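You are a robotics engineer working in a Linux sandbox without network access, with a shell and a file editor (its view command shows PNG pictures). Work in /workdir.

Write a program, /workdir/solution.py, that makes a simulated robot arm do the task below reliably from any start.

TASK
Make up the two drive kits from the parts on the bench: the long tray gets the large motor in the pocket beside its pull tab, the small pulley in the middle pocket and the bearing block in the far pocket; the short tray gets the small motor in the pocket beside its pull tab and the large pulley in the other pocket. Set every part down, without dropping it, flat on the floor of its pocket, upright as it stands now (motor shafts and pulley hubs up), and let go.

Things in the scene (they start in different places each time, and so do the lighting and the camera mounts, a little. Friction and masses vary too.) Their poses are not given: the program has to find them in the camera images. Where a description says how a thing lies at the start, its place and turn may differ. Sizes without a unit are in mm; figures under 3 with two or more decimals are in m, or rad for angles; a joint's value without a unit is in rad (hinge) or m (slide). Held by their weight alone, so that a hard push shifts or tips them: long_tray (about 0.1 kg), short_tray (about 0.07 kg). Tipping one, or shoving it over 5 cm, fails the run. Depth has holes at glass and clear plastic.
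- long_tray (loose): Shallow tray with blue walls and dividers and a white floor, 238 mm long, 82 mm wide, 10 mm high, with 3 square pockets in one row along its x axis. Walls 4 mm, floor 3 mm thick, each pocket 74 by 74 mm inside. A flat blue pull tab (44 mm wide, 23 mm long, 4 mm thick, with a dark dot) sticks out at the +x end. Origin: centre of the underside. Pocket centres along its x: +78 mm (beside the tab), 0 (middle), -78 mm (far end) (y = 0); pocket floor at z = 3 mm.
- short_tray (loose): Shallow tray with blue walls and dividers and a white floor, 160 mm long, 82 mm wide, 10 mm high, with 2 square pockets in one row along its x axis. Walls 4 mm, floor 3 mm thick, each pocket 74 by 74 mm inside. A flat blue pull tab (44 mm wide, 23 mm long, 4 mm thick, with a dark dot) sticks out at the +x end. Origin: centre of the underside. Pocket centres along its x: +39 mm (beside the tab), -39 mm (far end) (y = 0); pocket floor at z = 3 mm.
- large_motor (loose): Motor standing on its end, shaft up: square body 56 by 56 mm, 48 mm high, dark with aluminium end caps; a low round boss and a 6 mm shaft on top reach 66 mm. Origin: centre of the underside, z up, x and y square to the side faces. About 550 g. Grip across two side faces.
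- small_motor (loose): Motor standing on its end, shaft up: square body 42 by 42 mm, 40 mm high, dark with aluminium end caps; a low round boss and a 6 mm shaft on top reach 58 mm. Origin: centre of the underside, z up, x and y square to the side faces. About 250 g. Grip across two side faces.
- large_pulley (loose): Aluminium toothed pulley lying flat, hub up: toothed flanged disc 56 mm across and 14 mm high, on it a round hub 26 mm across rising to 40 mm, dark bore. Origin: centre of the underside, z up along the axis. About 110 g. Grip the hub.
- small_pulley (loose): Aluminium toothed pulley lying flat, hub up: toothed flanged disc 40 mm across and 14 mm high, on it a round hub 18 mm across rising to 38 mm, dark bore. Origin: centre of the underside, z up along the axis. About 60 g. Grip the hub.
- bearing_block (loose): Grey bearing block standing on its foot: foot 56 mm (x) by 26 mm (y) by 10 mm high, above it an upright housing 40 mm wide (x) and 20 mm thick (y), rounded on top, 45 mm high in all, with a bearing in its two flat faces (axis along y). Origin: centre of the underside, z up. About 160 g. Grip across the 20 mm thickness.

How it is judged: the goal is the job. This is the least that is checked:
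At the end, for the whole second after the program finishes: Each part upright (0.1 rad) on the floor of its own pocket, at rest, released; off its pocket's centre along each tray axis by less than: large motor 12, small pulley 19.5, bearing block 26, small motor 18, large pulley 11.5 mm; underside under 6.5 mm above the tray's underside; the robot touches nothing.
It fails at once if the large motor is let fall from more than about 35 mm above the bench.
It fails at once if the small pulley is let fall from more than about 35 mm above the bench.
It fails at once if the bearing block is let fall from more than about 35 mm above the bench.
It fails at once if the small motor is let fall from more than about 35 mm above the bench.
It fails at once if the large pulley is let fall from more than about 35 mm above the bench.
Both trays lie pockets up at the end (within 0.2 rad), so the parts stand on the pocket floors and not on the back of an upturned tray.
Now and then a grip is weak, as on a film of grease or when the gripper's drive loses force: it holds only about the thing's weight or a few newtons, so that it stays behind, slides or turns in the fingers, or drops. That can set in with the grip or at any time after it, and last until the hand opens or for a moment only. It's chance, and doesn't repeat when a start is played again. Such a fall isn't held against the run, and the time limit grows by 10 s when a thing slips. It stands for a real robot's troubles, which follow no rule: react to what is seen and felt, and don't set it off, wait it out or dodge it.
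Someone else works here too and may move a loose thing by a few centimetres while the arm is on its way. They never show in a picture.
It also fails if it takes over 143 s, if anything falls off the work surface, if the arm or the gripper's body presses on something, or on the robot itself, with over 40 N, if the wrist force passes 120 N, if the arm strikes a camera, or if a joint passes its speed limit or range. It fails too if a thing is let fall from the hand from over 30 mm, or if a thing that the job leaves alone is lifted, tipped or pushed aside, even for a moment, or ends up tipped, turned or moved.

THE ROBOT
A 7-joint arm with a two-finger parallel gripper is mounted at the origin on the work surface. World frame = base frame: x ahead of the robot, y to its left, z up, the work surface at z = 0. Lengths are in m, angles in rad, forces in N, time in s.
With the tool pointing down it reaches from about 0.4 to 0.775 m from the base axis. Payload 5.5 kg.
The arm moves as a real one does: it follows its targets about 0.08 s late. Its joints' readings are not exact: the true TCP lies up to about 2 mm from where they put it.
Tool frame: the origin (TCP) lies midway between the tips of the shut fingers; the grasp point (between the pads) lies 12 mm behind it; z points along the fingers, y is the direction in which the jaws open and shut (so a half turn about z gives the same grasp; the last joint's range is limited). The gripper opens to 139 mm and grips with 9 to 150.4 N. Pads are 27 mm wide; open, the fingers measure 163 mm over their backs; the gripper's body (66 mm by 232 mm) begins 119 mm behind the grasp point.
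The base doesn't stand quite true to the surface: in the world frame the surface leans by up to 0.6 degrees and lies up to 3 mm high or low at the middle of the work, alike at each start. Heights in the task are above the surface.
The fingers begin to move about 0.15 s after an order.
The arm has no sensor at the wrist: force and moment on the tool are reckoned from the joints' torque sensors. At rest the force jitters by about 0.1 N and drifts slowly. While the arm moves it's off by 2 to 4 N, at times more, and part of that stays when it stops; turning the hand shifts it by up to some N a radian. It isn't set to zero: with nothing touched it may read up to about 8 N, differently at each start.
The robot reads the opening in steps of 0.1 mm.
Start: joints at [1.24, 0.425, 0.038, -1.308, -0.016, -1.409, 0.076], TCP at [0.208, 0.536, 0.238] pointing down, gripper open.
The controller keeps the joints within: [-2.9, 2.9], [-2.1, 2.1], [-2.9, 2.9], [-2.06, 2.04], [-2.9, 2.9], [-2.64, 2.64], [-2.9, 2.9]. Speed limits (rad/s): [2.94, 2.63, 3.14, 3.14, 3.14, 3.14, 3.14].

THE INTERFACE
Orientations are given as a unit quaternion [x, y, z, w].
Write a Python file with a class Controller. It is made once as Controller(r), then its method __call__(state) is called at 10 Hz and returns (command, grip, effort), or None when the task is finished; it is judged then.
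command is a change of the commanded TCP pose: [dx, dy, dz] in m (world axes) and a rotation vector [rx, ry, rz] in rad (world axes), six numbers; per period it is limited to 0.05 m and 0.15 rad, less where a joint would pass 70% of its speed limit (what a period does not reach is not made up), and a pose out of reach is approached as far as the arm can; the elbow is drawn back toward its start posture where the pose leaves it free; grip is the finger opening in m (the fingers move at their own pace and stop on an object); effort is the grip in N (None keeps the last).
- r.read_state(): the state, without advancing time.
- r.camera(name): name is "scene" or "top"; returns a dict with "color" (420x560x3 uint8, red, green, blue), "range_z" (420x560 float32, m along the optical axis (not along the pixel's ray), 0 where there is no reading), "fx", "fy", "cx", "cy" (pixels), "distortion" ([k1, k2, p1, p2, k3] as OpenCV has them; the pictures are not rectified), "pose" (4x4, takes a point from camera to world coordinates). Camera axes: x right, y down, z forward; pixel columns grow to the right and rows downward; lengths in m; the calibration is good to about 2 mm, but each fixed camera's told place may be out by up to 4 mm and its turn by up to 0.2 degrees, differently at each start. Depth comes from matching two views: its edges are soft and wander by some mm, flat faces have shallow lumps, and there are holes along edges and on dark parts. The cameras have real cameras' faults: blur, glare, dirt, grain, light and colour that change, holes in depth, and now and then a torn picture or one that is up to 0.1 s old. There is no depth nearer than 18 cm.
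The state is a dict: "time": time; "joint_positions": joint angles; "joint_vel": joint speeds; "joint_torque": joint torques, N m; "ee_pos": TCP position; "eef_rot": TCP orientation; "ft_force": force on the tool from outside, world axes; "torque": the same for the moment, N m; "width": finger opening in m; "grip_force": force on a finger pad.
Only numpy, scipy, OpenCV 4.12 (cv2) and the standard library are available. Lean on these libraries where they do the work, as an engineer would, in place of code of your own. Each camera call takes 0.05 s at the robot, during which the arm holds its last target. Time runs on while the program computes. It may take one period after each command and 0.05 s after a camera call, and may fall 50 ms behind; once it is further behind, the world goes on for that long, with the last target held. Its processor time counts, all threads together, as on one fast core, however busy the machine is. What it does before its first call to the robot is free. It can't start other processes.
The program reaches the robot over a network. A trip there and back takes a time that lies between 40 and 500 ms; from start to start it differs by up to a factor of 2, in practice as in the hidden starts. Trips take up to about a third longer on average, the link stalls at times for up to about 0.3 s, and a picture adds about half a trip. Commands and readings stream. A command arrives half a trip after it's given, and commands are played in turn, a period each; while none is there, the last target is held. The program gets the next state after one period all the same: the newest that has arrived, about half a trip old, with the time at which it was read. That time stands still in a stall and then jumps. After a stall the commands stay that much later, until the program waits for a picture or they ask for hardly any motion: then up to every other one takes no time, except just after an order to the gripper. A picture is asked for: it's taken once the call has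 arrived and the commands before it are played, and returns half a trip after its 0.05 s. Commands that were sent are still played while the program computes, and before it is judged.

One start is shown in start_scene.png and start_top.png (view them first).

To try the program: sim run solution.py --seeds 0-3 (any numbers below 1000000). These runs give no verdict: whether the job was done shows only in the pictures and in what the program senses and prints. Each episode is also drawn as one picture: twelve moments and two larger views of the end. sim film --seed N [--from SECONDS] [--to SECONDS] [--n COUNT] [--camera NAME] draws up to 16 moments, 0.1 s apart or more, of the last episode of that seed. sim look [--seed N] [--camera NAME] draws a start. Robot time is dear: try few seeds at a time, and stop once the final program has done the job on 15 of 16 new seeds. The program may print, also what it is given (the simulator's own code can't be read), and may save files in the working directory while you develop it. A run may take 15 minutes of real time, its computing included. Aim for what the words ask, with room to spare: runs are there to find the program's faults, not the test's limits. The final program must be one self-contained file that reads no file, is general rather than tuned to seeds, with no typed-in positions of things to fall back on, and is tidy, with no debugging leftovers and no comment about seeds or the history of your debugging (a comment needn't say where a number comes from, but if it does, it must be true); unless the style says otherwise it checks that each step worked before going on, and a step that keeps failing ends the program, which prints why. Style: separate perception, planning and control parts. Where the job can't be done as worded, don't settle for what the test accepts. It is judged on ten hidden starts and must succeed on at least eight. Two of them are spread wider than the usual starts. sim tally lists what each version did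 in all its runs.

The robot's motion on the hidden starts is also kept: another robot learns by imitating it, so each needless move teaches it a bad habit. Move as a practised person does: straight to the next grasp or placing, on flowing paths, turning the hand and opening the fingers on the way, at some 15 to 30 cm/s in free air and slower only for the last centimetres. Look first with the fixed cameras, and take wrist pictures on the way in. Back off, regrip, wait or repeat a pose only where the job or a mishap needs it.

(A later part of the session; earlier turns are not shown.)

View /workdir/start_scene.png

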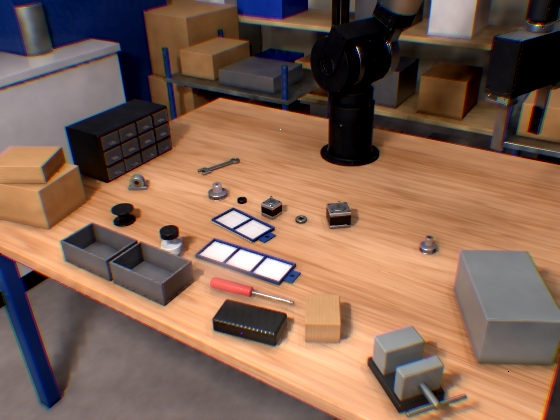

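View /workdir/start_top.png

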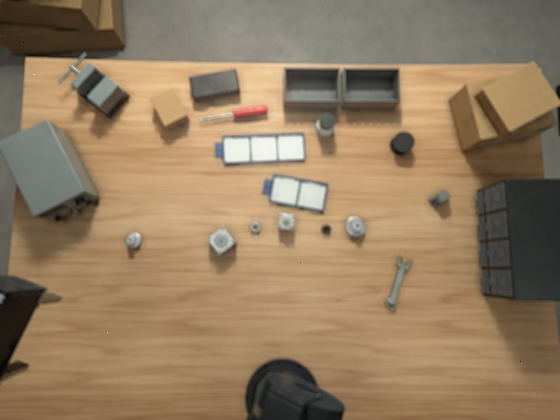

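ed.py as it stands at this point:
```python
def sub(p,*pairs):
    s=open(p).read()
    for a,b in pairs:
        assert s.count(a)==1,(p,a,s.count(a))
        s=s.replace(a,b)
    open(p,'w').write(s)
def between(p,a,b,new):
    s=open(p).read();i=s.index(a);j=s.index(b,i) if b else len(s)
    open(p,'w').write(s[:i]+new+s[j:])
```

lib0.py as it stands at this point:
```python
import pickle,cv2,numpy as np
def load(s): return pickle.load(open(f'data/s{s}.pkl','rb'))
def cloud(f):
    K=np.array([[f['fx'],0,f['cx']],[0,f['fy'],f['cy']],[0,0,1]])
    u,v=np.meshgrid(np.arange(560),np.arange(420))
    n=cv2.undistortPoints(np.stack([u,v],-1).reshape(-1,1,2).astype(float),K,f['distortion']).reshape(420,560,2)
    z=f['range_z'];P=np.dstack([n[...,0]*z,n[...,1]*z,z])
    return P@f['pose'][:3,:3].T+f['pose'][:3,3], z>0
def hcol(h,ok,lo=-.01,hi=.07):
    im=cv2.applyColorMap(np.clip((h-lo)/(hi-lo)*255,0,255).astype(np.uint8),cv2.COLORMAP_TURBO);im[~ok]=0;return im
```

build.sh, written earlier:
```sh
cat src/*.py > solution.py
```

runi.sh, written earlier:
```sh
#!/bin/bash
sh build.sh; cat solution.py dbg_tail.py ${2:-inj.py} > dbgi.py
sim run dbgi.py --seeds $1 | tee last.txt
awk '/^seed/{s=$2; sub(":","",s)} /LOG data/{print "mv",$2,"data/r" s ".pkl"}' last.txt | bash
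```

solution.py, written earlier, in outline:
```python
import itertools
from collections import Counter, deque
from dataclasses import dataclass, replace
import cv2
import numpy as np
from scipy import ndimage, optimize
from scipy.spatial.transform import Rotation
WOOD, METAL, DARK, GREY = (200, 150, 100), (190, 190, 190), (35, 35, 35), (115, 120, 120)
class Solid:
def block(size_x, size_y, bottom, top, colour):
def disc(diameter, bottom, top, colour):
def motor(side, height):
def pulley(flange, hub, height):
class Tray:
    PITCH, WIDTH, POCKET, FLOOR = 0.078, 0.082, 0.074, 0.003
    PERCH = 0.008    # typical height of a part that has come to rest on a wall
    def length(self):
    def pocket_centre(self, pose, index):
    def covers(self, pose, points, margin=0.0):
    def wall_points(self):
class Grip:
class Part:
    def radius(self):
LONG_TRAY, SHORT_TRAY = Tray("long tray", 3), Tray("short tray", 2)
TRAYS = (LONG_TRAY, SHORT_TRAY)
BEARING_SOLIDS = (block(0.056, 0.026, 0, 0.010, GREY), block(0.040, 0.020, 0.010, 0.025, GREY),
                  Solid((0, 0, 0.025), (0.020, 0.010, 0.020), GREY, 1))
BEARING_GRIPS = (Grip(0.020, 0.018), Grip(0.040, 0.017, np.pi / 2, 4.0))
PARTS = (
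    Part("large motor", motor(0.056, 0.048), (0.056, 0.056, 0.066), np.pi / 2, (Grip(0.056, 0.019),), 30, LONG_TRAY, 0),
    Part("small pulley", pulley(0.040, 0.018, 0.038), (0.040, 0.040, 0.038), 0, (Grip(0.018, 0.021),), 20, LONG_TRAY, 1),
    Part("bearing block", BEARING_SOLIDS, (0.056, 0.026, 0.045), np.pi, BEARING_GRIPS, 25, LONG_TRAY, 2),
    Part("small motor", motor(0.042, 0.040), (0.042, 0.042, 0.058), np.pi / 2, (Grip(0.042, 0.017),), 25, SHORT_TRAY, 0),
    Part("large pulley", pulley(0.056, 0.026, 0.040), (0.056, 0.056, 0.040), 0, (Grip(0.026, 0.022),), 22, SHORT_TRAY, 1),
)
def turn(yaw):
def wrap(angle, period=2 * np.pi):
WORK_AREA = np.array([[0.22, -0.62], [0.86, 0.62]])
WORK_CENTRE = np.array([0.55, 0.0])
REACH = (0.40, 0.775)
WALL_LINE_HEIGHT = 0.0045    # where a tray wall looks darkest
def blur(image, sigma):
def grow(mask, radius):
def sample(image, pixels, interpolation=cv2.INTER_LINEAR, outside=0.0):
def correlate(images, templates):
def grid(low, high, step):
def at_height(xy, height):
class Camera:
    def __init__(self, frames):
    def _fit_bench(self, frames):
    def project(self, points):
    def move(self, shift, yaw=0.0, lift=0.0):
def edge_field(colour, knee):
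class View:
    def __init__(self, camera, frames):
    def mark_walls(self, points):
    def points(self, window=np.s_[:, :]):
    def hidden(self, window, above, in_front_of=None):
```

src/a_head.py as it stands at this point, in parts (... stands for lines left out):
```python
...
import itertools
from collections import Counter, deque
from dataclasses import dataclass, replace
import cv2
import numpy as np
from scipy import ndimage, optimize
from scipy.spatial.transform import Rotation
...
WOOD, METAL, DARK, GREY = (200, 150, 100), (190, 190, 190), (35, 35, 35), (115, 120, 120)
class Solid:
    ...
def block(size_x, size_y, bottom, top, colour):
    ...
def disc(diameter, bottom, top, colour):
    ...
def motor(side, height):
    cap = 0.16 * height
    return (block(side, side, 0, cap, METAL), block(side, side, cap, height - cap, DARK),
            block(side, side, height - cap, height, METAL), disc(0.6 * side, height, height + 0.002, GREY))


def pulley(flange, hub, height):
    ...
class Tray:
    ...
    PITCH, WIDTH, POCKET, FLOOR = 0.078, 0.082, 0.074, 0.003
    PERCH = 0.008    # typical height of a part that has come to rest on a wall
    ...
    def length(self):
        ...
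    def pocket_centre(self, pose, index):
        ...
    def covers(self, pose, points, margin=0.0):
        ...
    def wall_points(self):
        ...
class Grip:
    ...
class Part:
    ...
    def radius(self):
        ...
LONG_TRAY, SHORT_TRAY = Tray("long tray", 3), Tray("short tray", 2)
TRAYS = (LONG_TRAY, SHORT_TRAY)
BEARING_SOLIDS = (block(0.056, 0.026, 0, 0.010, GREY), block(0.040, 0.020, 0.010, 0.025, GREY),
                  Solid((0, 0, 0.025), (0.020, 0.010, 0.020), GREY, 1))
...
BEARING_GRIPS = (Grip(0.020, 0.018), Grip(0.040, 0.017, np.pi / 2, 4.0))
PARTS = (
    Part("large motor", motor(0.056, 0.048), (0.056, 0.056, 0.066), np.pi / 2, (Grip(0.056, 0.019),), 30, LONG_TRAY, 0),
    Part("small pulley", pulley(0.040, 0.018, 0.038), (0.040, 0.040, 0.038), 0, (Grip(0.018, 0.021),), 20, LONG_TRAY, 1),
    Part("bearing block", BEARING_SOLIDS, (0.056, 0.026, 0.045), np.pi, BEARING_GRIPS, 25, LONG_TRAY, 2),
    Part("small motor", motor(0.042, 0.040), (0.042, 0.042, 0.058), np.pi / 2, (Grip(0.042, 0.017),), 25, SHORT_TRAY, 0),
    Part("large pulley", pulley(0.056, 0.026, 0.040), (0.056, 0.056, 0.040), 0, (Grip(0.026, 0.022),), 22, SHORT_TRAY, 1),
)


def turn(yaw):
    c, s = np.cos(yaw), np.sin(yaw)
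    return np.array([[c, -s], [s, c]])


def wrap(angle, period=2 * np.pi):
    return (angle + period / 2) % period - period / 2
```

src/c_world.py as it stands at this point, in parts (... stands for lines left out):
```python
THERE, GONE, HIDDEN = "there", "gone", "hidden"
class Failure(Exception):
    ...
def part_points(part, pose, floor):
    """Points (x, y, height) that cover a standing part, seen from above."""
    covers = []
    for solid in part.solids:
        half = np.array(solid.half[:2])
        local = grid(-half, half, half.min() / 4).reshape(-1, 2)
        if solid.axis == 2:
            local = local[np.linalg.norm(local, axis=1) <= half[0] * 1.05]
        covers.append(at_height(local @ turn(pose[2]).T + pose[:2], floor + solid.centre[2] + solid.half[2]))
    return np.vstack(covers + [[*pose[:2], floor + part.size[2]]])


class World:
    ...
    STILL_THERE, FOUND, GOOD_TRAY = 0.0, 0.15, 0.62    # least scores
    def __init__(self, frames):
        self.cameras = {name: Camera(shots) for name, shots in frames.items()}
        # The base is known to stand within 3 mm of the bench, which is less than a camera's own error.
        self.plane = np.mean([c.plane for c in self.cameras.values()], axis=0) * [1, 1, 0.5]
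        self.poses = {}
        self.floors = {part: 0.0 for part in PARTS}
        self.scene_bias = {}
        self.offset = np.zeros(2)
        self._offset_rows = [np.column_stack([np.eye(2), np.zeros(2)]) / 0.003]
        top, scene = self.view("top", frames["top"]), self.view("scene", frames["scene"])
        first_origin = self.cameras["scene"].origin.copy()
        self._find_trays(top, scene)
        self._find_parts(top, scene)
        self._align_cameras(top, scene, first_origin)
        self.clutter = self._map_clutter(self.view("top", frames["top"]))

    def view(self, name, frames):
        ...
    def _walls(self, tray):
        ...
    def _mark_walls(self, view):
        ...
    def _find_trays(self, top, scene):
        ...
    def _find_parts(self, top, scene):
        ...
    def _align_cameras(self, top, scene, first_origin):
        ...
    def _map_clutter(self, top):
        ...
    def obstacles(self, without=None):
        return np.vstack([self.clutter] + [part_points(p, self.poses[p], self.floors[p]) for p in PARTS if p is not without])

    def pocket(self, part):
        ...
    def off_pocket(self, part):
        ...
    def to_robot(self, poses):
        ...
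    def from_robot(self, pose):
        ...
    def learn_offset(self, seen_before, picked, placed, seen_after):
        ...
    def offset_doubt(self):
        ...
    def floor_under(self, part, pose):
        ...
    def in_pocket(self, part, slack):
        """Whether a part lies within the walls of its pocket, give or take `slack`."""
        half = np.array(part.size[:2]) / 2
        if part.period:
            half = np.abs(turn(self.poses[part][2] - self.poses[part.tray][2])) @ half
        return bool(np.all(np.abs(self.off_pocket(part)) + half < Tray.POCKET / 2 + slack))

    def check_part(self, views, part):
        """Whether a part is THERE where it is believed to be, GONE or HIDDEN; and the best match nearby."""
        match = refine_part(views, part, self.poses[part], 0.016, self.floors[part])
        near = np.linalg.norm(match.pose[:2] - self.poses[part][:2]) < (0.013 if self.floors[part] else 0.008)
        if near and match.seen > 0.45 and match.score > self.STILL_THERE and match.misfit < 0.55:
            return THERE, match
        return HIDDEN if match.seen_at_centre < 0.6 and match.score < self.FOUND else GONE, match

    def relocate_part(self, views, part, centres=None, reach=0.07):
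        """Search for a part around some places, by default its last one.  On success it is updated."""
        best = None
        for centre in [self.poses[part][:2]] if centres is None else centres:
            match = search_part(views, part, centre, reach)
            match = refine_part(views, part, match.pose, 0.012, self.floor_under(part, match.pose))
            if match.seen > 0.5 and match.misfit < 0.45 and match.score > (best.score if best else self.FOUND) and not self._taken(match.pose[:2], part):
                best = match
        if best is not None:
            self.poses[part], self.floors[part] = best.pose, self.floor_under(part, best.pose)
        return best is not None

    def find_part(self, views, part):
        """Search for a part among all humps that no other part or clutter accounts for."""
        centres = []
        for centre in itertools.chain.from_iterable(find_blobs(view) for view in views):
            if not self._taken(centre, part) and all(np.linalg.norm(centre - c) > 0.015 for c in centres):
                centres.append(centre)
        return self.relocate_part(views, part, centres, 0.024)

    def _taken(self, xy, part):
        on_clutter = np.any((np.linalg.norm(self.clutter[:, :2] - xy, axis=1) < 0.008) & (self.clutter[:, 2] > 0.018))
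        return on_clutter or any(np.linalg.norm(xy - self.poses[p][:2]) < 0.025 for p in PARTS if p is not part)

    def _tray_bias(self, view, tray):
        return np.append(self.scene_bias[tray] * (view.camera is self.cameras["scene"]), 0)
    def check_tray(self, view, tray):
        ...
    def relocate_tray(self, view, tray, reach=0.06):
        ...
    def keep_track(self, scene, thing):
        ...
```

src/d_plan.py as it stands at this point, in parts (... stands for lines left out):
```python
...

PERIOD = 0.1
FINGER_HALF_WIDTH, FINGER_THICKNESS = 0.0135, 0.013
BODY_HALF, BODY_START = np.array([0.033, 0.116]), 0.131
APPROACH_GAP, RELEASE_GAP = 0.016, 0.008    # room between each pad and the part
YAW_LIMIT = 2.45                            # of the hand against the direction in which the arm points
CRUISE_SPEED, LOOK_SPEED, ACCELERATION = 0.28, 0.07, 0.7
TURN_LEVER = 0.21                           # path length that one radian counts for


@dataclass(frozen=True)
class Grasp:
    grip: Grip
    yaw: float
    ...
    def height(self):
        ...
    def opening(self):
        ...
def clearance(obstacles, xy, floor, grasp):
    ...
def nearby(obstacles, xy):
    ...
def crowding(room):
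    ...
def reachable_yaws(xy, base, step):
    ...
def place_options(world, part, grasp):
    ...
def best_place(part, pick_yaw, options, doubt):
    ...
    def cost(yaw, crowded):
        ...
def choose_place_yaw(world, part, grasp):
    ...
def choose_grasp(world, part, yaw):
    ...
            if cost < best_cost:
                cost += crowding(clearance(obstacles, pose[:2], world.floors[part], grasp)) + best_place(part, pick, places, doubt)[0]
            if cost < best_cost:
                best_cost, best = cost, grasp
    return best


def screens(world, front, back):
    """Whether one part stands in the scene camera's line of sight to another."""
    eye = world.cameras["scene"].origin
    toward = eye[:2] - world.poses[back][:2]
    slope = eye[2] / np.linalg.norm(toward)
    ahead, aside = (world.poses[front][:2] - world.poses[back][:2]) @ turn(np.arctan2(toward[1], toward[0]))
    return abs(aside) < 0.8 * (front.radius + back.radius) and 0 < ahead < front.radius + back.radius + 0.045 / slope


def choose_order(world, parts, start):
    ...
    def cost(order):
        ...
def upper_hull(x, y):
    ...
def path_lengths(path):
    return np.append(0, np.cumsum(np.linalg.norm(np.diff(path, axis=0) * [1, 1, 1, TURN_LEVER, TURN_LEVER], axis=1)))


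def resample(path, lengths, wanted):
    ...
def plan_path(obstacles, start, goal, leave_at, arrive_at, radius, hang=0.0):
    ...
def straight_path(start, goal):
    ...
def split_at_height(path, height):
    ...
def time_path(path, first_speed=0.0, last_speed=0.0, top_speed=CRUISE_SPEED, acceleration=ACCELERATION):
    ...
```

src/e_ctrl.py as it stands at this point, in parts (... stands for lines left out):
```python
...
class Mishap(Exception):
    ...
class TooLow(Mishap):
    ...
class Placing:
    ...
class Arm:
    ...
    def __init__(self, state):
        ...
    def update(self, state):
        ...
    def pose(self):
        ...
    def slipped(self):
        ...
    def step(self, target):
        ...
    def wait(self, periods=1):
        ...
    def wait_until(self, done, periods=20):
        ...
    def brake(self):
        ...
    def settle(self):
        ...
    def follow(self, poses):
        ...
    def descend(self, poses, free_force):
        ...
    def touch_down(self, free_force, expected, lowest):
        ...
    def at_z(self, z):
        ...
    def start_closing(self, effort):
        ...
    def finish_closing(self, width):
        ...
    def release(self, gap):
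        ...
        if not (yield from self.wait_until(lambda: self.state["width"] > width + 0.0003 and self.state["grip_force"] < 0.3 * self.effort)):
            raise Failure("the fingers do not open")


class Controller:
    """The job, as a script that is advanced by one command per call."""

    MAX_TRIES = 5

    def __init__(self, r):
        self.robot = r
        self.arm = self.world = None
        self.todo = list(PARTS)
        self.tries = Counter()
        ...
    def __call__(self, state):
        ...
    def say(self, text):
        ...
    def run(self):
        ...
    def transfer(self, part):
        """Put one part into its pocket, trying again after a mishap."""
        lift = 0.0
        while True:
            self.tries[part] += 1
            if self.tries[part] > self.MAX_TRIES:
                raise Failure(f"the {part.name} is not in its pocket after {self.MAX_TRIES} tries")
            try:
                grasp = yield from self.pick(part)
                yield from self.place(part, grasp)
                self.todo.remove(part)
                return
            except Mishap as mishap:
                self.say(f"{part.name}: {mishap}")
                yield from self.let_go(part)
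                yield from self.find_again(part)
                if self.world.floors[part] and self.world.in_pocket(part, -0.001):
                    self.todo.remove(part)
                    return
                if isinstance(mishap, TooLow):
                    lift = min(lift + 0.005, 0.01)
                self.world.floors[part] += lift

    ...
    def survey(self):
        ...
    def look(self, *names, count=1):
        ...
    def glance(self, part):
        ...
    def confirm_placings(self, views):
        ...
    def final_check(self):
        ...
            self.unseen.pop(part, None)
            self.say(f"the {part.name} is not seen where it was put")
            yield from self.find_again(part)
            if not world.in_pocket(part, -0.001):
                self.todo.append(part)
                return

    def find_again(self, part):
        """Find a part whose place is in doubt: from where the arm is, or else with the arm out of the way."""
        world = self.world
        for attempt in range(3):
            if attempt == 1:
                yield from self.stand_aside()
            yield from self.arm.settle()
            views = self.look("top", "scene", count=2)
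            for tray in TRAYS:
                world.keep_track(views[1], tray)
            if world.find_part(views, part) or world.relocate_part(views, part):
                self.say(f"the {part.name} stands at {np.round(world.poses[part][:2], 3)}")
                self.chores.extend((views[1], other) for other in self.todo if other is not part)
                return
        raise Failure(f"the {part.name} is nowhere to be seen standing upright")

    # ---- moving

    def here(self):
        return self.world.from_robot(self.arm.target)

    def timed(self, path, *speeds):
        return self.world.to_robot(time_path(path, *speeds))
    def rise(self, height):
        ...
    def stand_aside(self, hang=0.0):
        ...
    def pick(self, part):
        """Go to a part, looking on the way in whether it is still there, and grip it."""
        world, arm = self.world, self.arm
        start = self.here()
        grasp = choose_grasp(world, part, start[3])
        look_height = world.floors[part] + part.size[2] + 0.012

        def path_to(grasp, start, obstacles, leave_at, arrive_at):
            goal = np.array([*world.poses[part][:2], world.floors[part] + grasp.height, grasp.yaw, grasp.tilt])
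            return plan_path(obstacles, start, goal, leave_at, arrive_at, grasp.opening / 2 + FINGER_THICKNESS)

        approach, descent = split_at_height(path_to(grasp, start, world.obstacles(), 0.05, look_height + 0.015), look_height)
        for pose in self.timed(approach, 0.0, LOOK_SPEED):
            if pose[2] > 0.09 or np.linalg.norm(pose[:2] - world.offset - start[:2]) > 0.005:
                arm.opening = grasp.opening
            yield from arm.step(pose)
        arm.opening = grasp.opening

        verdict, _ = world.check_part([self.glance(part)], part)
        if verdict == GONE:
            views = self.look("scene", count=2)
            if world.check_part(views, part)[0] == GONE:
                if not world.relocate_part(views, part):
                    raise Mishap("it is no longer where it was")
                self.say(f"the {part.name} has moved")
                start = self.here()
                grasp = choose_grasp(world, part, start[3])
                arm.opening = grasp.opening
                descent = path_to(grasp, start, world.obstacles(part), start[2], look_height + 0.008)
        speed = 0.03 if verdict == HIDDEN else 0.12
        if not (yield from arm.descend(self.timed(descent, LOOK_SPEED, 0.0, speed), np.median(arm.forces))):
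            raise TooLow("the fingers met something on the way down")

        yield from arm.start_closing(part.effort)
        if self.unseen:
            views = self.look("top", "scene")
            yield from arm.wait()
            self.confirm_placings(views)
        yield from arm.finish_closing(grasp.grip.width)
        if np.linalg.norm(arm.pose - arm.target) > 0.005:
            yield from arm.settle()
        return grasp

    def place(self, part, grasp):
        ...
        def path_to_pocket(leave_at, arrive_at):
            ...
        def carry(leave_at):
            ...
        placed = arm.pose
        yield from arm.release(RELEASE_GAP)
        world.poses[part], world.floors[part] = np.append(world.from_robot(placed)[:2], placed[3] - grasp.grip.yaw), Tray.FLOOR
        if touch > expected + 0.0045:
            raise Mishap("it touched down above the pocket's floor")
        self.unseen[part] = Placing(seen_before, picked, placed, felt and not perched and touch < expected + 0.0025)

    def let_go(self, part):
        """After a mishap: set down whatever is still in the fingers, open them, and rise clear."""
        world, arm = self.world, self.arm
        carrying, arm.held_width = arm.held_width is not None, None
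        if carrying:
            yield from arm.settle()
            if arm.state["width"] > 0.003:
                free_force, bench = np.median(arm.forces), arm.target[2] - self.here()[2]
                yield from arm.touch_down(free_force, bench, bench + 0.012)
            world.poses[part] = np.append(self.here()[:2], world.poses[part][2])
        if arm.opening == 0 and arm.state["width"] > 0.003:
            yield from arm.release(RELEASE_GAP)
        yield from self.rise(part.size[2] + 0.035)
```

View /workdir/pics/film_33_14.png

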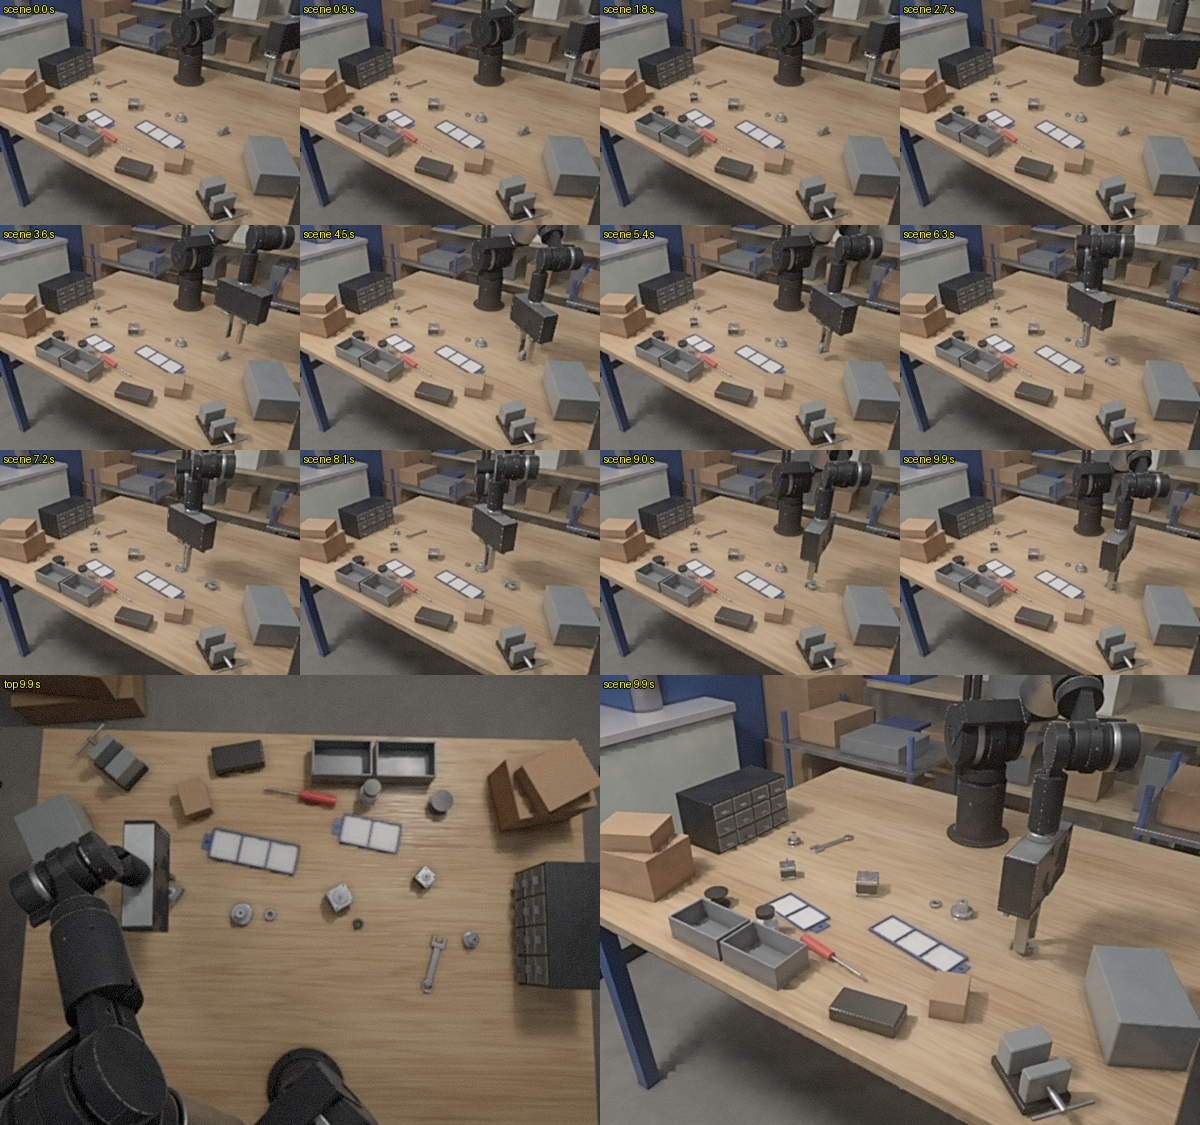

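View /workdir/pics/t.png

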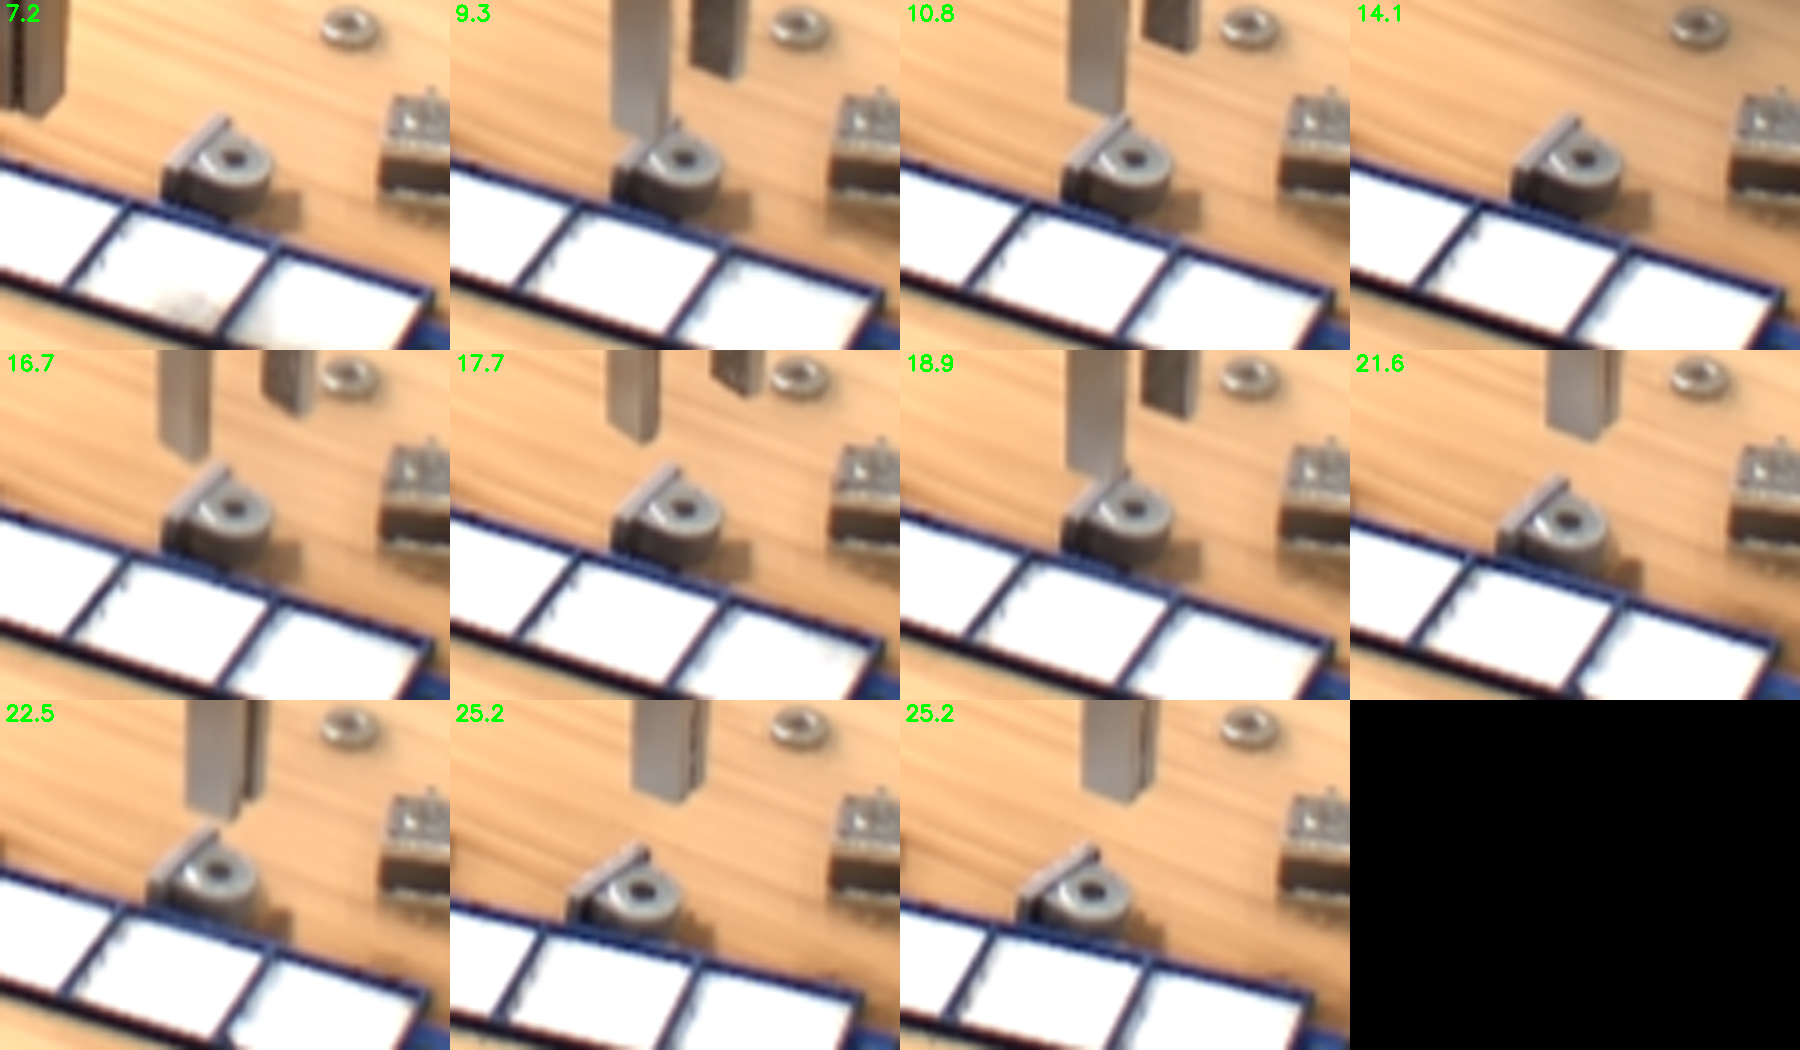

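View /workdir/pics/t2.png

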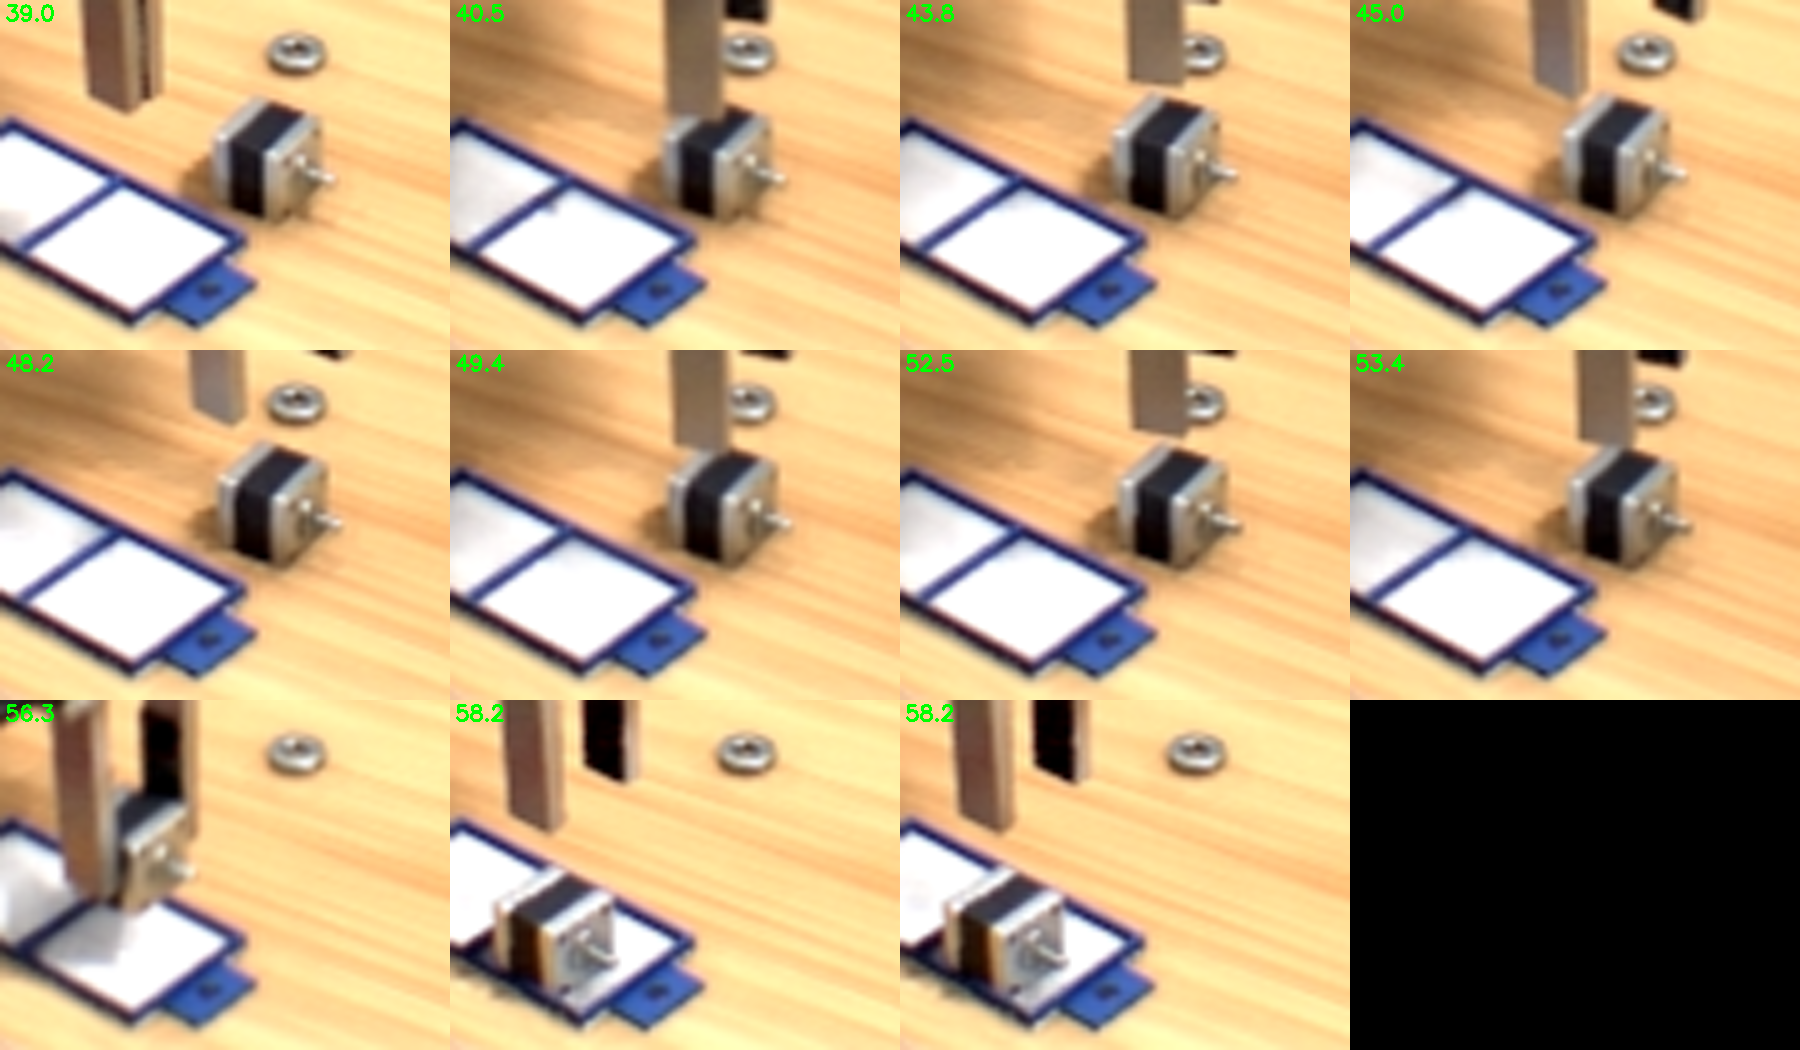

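```bash
cd /workdir; cp data/r12.pkl data/lying12.pkl; cp data/r13.pkl data/lying13.pkl; python3 - <<'E'
from ed import *
sub('src/a_head.py',
('''disc(0.6 * side, height, height + 0.002, GREY))''','''disc(0.6 * side, height, height + 0.002, GREY),
            disc(0.006, height, height + 0.018, METAL))'''),
('''def turn(yaw):''','''def laid_down(part, grip):
    """A part on its side: x points to what was its top, and the origin lies midway along it."""
    def reorder(values):
        return values[2], values[0], values[1]

    origin = np.array([part.size[2] / 2, 0, -part.size[1] / 2])
    solids = tuple(Solid(tuple(reorder(s.centre) - origin), reorder(s.half), s.colour, None if s.axis is None else (s.axis + 1) % 3)
                   for s in part.solids)
    return replace(part, solids=solids, size=reorder(part.size), period=2 * np.pi, grips=(grip,))


@dataclass(frozen=True)
class Fallen:
    """A part on its side, and where to hold it, as (distance from its underside, height)."""
    shape: Part
    flat_hold: tuple        # with the hand upright
    slanted_hold: tuple     # with the hand leaning half a right angle toward the part's top


FALLEN = {
    LARGE_MOTOR: Fallen(laid_down(LARGE_MOTOR, Grip(0.056, 0.018)), (0.024, 0.018), (0.022, 0.023)),
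    SMALL_MOTOR: Fallen(laid_down(SMALL_MOTOR, Grip(0.042, 0.015)), (0.020, 0.015), (0.018, 0.017)),
    BEARING_BLOCK: Fallen(laid_down(BEARING_BLOCK, Grip(0.040, 0.008)), (0.030, 0.008), (0.0235, 0.0135)),
}


def turn(yaw):'''))
between('src/a_head.py','PARTS = (','def laid_down','''LARGE_MOTOR = Part("large motor", motor(0.056, 0.048), (0.056, 0.056, 0.066), np.pi / 2, (Grip(0.056, 0.019),), 30, LONG_TRAY, 0)
SMALL_PULLEY = Part("small pulley", pulley(0.040, 0.018, 0.038), (0.040, 0.040, 0.038), 0, (Grip(0.018, 0.021),), 20, LONG_TRAY, 1)
BEARING_BLOCK = Part("bearing block", BEARING_SOLIDS, (0.056, 0.026, 0.045), np.pi, BEARING_GRIPS, 25, LONG_TRAY, 2)
SMALL_MOTOR = Part("small motor", motor(0.042, 0.040), (0.042, 0.042, 0.058), np.pi / 2, (Grip(0.042, 0.017),), 25, SHORT_TRAY, 0)
LARGE_PULLEY = Part("large pulley", pulley(0.056, 0.026, 0.040), (0.056, 0.056, 0.040), 0, (Grip(0.026, 0.022),), 22, SHORT_TRAY, 1)
PARTS = (LARGE_MOTOR, SMALL_PULLEY, BEARING_BLOCK, SMALL_MOTOR, LARGE_PULLEY)


''')
# simpler: no Grip for the lying shape
sub('src/a_head.py',("def laid_down(part, grip):","def laid_down(part):"),(", period=2 * np.pi, grips=(grip,))",", period=2 * np.pi)"),
("laid_down(LARGE_MOTOR, Grip(0.056, 0.018))","laid_down(LARGE_MOTOR)"),("laid_down(SMALL_MOTOR, Grip(0.042, 0.015))","laid_down(SMALL_MOTOR)"),
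("laid_down(BEARING_BLOCK, Grip(0.040, 0.008))","laid_down(BEARING_BLOCK)"),
("    shape: Part\n","    shape: Part\n    width: float\n"),("(LARGE_MOTOR), ","(LARGE_MOTOR), 0.056, "),("(SMALL_MOTOR), ","(SMALL_MOTOR), 0.042, "),("(BEARING_BLOCK), ","(BEARING_BLOCK), 0.040, "))
between('src/c_world.py','    def relocate_part','    def _taken','''    def relocate_part(self, views, part, centres=None, reach=0.07, may_lie=False):
        """Search for a part around some places, by default its last one.  On success it is updated."""
        shapes = [part, FALLEN[part].shape] if may_lie and part in FALLEN else [part]
        found = []
        for centre, shape in itertools.product([self.poses[part][:2]] if centres is None else centres, shapes):
            match = search_part(views, shape, centre, reach)
            match = refine_part(views, shape, match.pose, 0.012, self.floor_under(shape, match.pose))
            if match.seen > 0.5 and match.misfit < 0.45 and match.score > self.FOUND and not self._taken(match.pose[:2], part):
                found.append((match, shape))
        if found:
            match, shape = max(found, key=lambda item: item[0].score)
            self.poses[part], self.floors[part], self.lying[part] = match.pose, self.floor_under(shape, match.pose), shape is not part
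        return bool(found)

    def find_part(self, views, part):
        """Search for a part, standing or lying, at its last place and at all humps that nothing else accounts for."""
        centres = [self.poses[part][:2]]
        for centre in itertools.chain.from_iterable(find_blobs(view) for view in views):
            if not self._taken(centre, part) and all(np.linalg.norm(centre - c) > 0.012 for c in centres):
                centres.append(centre)
        return self.relocate_part(views, part, centres, 0.026, True) or self.relocate_part(views, part, may_lie=True)

''')
sub('src/c_world.py',
("        self.scene_bias = {}\n","        self.lying = {part: False for part in PARTS}\n        self.scene_bias = {}\n"),
('''        self.clutter = self._map_clutter(self.view("top", frames["top"]))
''','''        top = self.view("top", frames["top"])
        self.clutter = self._map_clutter(top)
        self._first_picture = top.colour
'''),
('''        return np.vstack([self.clutter] + [part_points(p, self.poses[p], self.floors[p]) for p in PARTS if p is not without])
''','''        shapes = {p: FALLEN[p].shape if self.lying[p] else p for p in PARTS if p is not without}
        return np.vstack([self.clutter] + [part_points(shape, self.poses[p], self.floors[p]) for p, shape in shapes.items()])

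    def busyness(self, spots, radius):
        """The strongest edge (0 to 1) near each spot in the first picture: it shows things too flat for the depth."""
        strength = blur(np.linalg.norm(edge_field(self._first_picture, None), axis=2), 1.5)
        around = grid((-radius, -radius), (radius, radius), 0.005).reshape(-1, 2)
        return sample(strength, self.cameras["top"].project(at_height(spots[:, None] + around, 0.0))).max(axis=1)
'''),
("        half = np.array(part.size[:2]) / 2\n        if part.period","        if self.lying[part]:\n            return False\n        half = np.array(part.size[:2]) / 2\n        if part.period"),
("Whether a part lies within the walls","Whether a part stands within the walls"),
("cover a standing part, seen","cover a part, seen"))
sub('src/d_plan.py',
("[1, 1, 1, TURN_LEVER, TURN_LEVER]","[1, 1, 1, TURN_LEVER, TILT_LEVER]"),
("TURN_LEVER = 0.21                           # path length that one radian counts for","TURN_LEVER, TILT_LEVER = 0.21, 0.4          # path length that one radian counts for"),
('''def screens(''','''def plan_standing_up(world, part, yaw):
    """Two moves, each a pair of tool poses (take, put), that stand a fallen part up.

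    The first lays it on a bare spot, square to the arm, where the hand can lean both ways.
    The second takes it with the hand leaning one way and puts it down with the hand leaning the other.
    """
    fallen, pose, obstacles = FALLEN[part], world.poses[part], world.obstacles(part)
    slant = np.pi / 4

    def hold(pose, where, floor, tilt):
        xy = pose[:2] + turn(pose[2])[:, 0] * (where[0] - part.size[2] / 2)
        return np.array([*xy, floor + where[1], pose[2], tilt])

    def room(spot, heading):
        grasps = (Grasp(Grip(fallen.width, 0.0), heading + np.pi / 2, tilt, APPROACH_GAP) for tilt in (slant, -slant))
        return min(clearance(obstacles, spot, 0.0, grasp) for grasp in grasps)

    polar = grid((0.42, -0.5), (0.52, 0.5), 0.05).reshape(-1, 2)
    spots = polar[:, :1] * np.column_stack([np.cos(polar[:, 1]), np.sin(polar[:, 1])])
    costs = 10 * world.busyness(spots, 0.055) + 2 * np.linalg.norm(spots - pose[:2], axis=1)
    costs += [crowding(room(spot, heading) / 2) for spot, heading in zip(spots, polar[:, 1])]
    spot, heading = spots[costs.argmin()], polar[costs.argmin(), 1]

    # The hand may be turned half a turn against the part; its lean then changes sign.
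    take = hold(pose, fallen.flat_hold, world.floors[part], 0.0)
    take[3] = min(reachable_yaws(pose, pose[2], np.pi), key=lambda option: abs(option - yaw))
    sign = np.sign(np.cos(take[3] - pose[2]))
    hand = min(reachable_yaws(spot, heading + np.pi / 2, np.pi), key=lambda option: abs(option - take[3]))
    laid = np.append(spot, hand if sign > 0 else hand + np.pi)
    lay, retake = hold(laid, fallen.flat_hold, 0.0, 0.0), hold(laid, fallen.slanted_hold, 0.0, sign * slant)
    lay[3] = retake[3] = hand
    return (take, lay), (retake, np.array([*spot, fallen.slanted_hold[0], hand, -sign * slant]))


def screens('''))
between('src/e_ctrl.py','    def find_again','    # ---- moving','''    def find_again(self, part):
        """Find a part whose place is in doubt: from where the arm is, or else with the arm out of the way."""
        world = self.world
        for attempt in range(3):
            if attempt == 1:
                yield from self.stand_aside()
            yield from self.arm.settle()
            views = self.look("top", "scene", count=3 if attempt else 2)
            for tray in TRAYS:
                world.keep_track(views[1], tray)
            # Which way a fallen part points is only sure from above.
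            if world.find_part(views, part) and (attempt or not world.lying[part]):
                self.say(f"the {part.name} {'lies' if world.lying[part] else 'stands'} at {np.round(world.poses[part][:2], 3)}")
                self.chores.extend((views[1], other) for other in self.todo if other is not part)
                return
        raise Failure(f"the {part.name} is nowhere to be seen in a pose in which it can be taken")

''')
sub('src/e_ctrl.py',
('''                grasp = yield from self.pick(part)
''','''                if self.world.lying[part]:
                    yield from self.stand_up(part)
                    continue
                grasp = yield from self.pick(part)
'''),
("MAX_TRIES = 5","MAX_TRIES = 6"),
("speed = 0.03 if verdict == HIDDEN else 0.12","speed = 0.03 if verdict == HIDDEN else 0.05 if self.tries[part] > 1 else 0.12"),
('''    def let_go(''','''    def stand_up(self, part):
        """Put a fallen part back on its underside, on the bench."""
        world, arm, width = self.world, self.arm, FALLEN[part].width

        def travel(goal, obstacles, above):
            approach, descent = split_at_height(plan_path(obstacles, self.here(), goal, 0.085, 0.085, 0.06, 0.03), above)
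            yield from arm.follow(self.timed(approach, 0.0, 0.03))
            free_force = np.median(arm.forces)
            return (yield from arm.descend(self.timed(descent, 0.03, 0.0, 0.03), free_force)), free_force

        for take, put in plan_standing_up(world, part, self.here()[3]):
            arm.opening = width + 2 * APPROACH_GAP
            arrived, _ = yield from travel(take, world.obstacles(), world.floors[part] + part.size[1] + 0.012)
            if not arrived:
                raise TooLow("the fingers met something on the way down")
            yield from arm.start_closing(part.effort)
            yield from arm.finish_closing(width)
            _, free_force = yield from travel(put + [0, 0, 0.006, 0, 0], world.obstacles(part), put[2] + 0.02)
            expected = world.to_robot(put)[2]
            yield from arm.touch_down(free_force, expected, expected - 0.004)
            yield from arm.release(APPROACH_GAP)
            world.poses[part], world.floors[part] = np.append(put[:2], put[3]), 0.0
        start = self.here()
        yield from arm.follow(self.timed(plan_path(world.obstacles(), start, np.array([*start[:2], 0.1, start[3], 0.0]), 0.1, 0.1, 0.06)))
        yield from self.find_again(part)

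    def let_go('''))
E
sh build.sh
cat > t9.py <<'E'
import pickle,time
from solution import *
from lib0 import load
np.set_printoptions(precision=3,suppress=True,linewidth=200)
def cmp(views,p,c):
    out=[]
    for sh in(p,FALLEN[p].shape):
        m=search_part(views,sh,c,.026);m=refine_part(views,sh,m.pose,.012);out.append('%.2f %s'%(m.score,m.pose))
    q=m.pose.copy();q[2]+=np.pi;q[:2]-=turn(m.pose[2])[:,0]*(.018 if p.period<2 else 0)
    out.append('flip %.2f'%refine_part(views,sh,q,.008).score);return out
for nm,p,c,a,b in(('lying12',BEARING_BLOCK,(.6,.16),5,18),('lying13',SMALL_MOTOR,(.6,.135),38,53)):
    L=pickle.load(open(f'data/{nm}.pkl','rb'));F=L['frames'];w=World({'top':[f for k,n,f in F[:3]],'scene':[f for k,n,f in F[3:5]]})
    for k in sorted({k for k,n,f in F}):
        t=L['ticks'][k][0]['time'];fr={n:[f for kk,m,f in F if kk==k and m==n] for n in('top','scene')}
        if a<t<b and fr['top'] and fr['scene']: print(nm,t,cmp([w.view(n,fr[n]) for n in fr],p,np.array(c)))
for s in range(16):
    d=load(s);w=World({'top':d['top'],'scene':d['scene'][:2]});v=[w.view('scene',d['scene'][1:])]
    print(s,[[x[:5] for x in cmp(v,p,w.poses[p][:2])[:2]] for p in FALLEN],[w.check_part(v,p)[0][0] for p in PARTS],end=' ')
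    t0=time.time();print(plan_standing_up(w,SMALL_MOTOR,0)[1][1],round(time.time()-t0,2))
E
OMP_NUM_THREADS=1 python3 t9.py
```

```text
lying12 10.8333 ['0.15 [0.598 0.16  1.627]', '0.53 [0.591 0.157 1.623]', 'flip 0.19']
lying12 14.1083 ['0.20 [0.586 0.154 1.277]', '0.66 [0.59  0.156 1.649]', 'flip 0.16']
lying12 17.7 ['0.19 [0.597 0.158 1.69 ]', '0.54 [0.59  0.155 1.619]', 'flip 0.10']
Traceback (most recent call last):
  File "/workdir/t9.py", line 14, in <module>
    t=L['ticks'][k][0]['time'];fr={n:[f for kk,m,f in F if kk==k and m==n] for n in('top','scene')}
      ~~~~~~~~~~^^^
IndexError: list index out of range
```

```bash
cd /workdir; sed -i "s/t=L\['ticks'\]\[k\]\[0\]/t=L['ticks'][min(k,len(L['ticks'])-1)][0]/" t9.py; OMP_NUM_THREADS=1 python3 t9.py
```

```text
lying12 10.8333 ['0.15 [0.598 0.16  1.627]', '0.53 [0.591 0.157 1.623]', 'flip 0.19']
lying12 14.1083 ['0.20 [0.586 0.154 1.277]', '0.66 [0.59  0.156 1.649]', 'flip 0.16']
lying12 17.7 ['0.19 [0.597 0.158 1.69 ]', '0.54 [0.59  0.155 1.619]', 'flip 0.10']
lying13 39.05 ['0.23 [0.6   0.135 0.276]', '0.64 [0.604 0.142 1.559]', 'flip 0.67']
lying13 43.7583 ['0.22 [ 0.598  0.131 -0.091]', '0.68 [0.6   0.139 1.661]', 'flip 0.66']
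lying13 48.2083 ['0.17 [0.599 0.14  0.2  ]', '0.46 [0.601 0.145 1.504]', 'flip 0.36']
lying13 52.55 ['0.23 [ 0.596  0.133 -0.2  ]', '0.68 [0.598 0.143 1.558]', 'flip 0.66']
0 [['0.68 ', '0.24 '], ['0.59 ', '0.27 '], ['0.62 ', '-0.15']] ['t', 't', 't', 't', 't'] [ 0.412  0.225  0.018  2.071 -0.785] 0.07
1 [['0.76 ', '0.47 '], ['0.68 ', '0.46 '], ['0.73 ', '0.30 ']] ['t', 't', 't', 't', 't'] [ 0.42  -0.     0.018  1.571 -0.785] 0.07
2 [['0.67 ', '0.31 '], ['0.70 ', '0.33 '], ['0.61 ', '-0.02']] ['t', 't', 't', 't', 't'] [ 0.378 -0.183  0.018  1.121 -0.785] 0.1
3 [['0.78 ', '0.32 '], ['0.72 ', '0.47 '], ['0.72 ', '-0.18']] ['t', 't', 't', 't', 't'] [ 0.514  0.078  0.018  1.721 -0.785] 0.07
4 [['0.75 ', '0.26 '], ['0.74 ', '0.35 '], ['0.63 ', '0.05 ']] ['t', 't', 't', 't', 't'] [ 0.395 -0.144  0.018  1.221 -0.785] 0.07
5 [['0.77 ', '0.48 '], ['0.76 ', '0.40 '], ['0.70 ', '0.27 ']] ['t', 't', 't', 't', 't'] [ 0.418 -0.042  0.018  1.471 -0.785] 0.07
6 [['0.65 ', '0.42 '], ['0.67 ', '0.29 '], ['0.65 ', '-0.04']] ['t', 't', 't', 't', 't'] [ 0.456  0.249  0.018 -1.071 -0.785] 0.1
7 [['0.78 ', '0.32 '], ['0.66 ', '0.44 '], ['0.76 ', '-0.02']] ['t', 't', 't', 't', 't'] [ 0.42  -0.     0.018  1.571 -0.785] 0.09
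8 [['0.52 ', '0.20 '], ['0.64 ', '0.19 '], ['0.57 ', '-0.41']] ['t', 't', 't', 't', 't'] [ 0.419 -0.021  0.018  1.521 -0.785] 0.08
9 [['0.71 ', '0.38 '], ['0.78 ', '0.46 '], ['0.73 ', '0.01 ']] ['t', 't', 't', 't', 't'] [ 0.418 -0.042  0.018  1.471 -0.785] 0.07
10 [['0.72 ', '0.30 '], ['0.72 ', '0.44 '], ['0.72 ', '-0.08']] ['t', 't', 't', 't', 't'] [ 0.378 -0.183  0.018  1.121 -0.785] 0.07
11 [['0.72 ', '0.30 '], ['0.70 ', '0.27 '], ['0.61 ', '0.15 ']] ['t', 't', 't', 't', 't'] [ 0.369 -0.201  0.018  1.071 -0.785] 0.07
12 [['0.69 ', '0.46 '], ['0.72 ', '0.52 '], ['0.61 ', '-0.12']] ['t', 't', 't', 't', 't'] [ 0.47  -0.     0.018  1.571 -0.785] 0.07
13 [['0.62 ', '0.34 '], ['0.75 ', '0.44 '], ['0.58 ', '-0.24']] ['t', 't', 't', 't', 't'] [ 0.488  0.178  0.018 -1.221 -0.785] 0.07
14 [['0.73 ', '0.39 '], ['0.67 ', '0.43 '], ['0.65 ', '-0.13']] ['t', 't', 't', 't', 't'] [ 0.412 -0.225  0.018  1.071 -0.785] 0.07
15 [['0.79 ', '0.49 '], ['0.52 ', '0.40 '], ['0.76 ', '0.06 ']] ['t', 't', 't', 't', 't'] [ 0.369  0.201  0.018 -1.071 -0.785] 0.07
```

```bash
cd /workdir; sed -i 's/\[-30:\]/[-32:]/' dbg_tail.py; ./runi.sh 12-14
```

```text
seed 12: ran (31.75 s, 2.46 s of it while the program computed)
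  peaks (forces smoothed over 0.04 s; joint_speed as a share of its limit): {'wrist_N': 91.01, 'joint_speed': 0.34}
  printed:
       INJECT at 5.575 [0.517 0.116 0.058]
      6.3 s: bearing block: it slipped in the fingers
     10.5 s: the bearing block lies at [0.594 0.154]
       INJECT at 16.4917 [0.541 0.098 0.09 ]
     17.2 s: bearing block: it slipped in the fingers
       tray long tray 0 [-12.    5.9  11.1] 0.95 seen 0.99
       tray long tray 0.06 [-12.2   5.5  11.4] 0.95 seen 1.00
     21.4 s: the bearing block lies at [0.474 0.008]
       INJECT at 27.1583 [0.472 0.008 0.082]
     27.9 s: bearing block: it slipped in the fingers
       touch 26.6 False
     30.2 s: stopped: the fingers do not open
    LOG data/run_1799216772668557.pkl
seed 13: ran (84.28 s, 3.66 s of it while the program computed)
  peaks (forces smoothed over 0.04 s; joint_speed as a share of its limit): {'wrist_N': 33.96, 'joint_speed': 0.33}; upsets: ['large_motor was moved 32 mm at 9.9 s']
  printed:
       INJECT at 4.9417 [0.395 0.199 0.061]
      5.6 s: small pulley: it slipped in the fingers
      6.0 s: the small pulley stands at [0.465 0.134]
       check large motor gone 1 [ 16.    -16.     -6.226] 0.19 seen 1.00 mis 0.22
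     10.8 s: the large motor has moved
       touch -1.1 True
       offset [-0.  0.] yaws 69 69
     14.5 s: the small pulley is in its pocket, [ 0.2 -0.5] mm off centre
       INJECT at 15.2667 [ 0.566 -0.237  0.07 ]
     16.0 s: bearing block: it slipped in the fingers
     16.8 s: the bearing block stands at [ 0.627 -0.28 ]
       touch 5.7 True
     22.8 s: bearing block: it touched down above the pocket's floor
     23.8 s: the bearing block stands at [ 0.685 -0.298]
       INJECT at 28.2083 [ 0.457 -0.28   0.081]
     28.9 s: large motor: it slipped in the fingers
     30.0 s: the large motor stands at [ 0.515 -0.211]
       touch -0.2 True
       offset [-1.542 -1.64 ] yaws 73 101
     39.1 s: the large motor is in its pocket, [-0.3 -3.2] mm off centre
       INJECT at 40.0 [0.489 0.036 0.076]
     40.8 s: small motor: it slipped in the fingers
     45.8 s: the small motor lies at [0.601 0.137]
       touch -0.1 True
       touch 3.3 True
     64.4 s: the small motor stands at [0.49  0.174]
       touch -0.5 True
       offset [-1.355 -1.813] yaws 110 81
     73.0 s: the small motor is in its pocket, [1.5 0.8] mm off centre
       INJECT at 73.8833 [0.631 0.252 0.084]
     74.6 s: large pulley: it slipped in the fingers
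     75.1 s: the large pulley stands at [0.654 0.169]
       touch -4.0 True
     82.2 s: the large pulley is in its pocket, [ 0.1 -0.3] mm off centre
     82.2 s: both kits are made up
    LOG data/run_1799216837073073.pkl
seed 14: ran (35.79 s, 2.99 s of it while the program computed)
  peaks (forces smoothed over 0.04 s; joint_speed as a share of its limit): {'wrist_N': 24.23, 'joint_speed': 0.24}
  printed:
       INJECT at 5.2667 [0.437 0.391 0.057]
      6.0 s: bearing block: it slipped in the fingers
     10.5 s: the bearing block lies at [0.449 0.277]
       INJECT at 16.6417 [0.445 0.268 0.08 ]
     17.3 s: bearing block: it slipped in the fingers
     17.7 s: the bearing block stands at [0.455 0.248]
       grasp bearing block Grasp(grip=Grip(width=0.04, height=0.017, yaw=1.5707963267948966, penalty=4.0), yaw=np.float64(1.4949845721903294), tilt=0.0, gap=0.016) 0.027107939062988966
       check large pulley gone 1 [ 16. -16.   0.] -0.47 seen 1.00 mis 0.67
     19.2 s: the large pulley has moved
       touch 0.4 True
       offset [ 0.547 -0.108] yaws 86 79
     27.7 s: the bearing block is in its pocket, [1.  0.5] mm off centre
       INJECT at 28.4833 [ 0.411 -0.361  0.083]
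     29.2 s: small pulley: it slipped in the fingers
     33.5 s: stopped: the small pulley is nowhere to be seen in a pose in which it can be taken
    LOG data/run_1799216779719151.pkl
seed 12 drawn, picture: /workdir/pics/film_36_12.png
seed 13 drawn, picture: /workdir/pics/film_36_13.png
seed 14 drawn, picture: /workdir/pics/film_36_14.png
3 run
```

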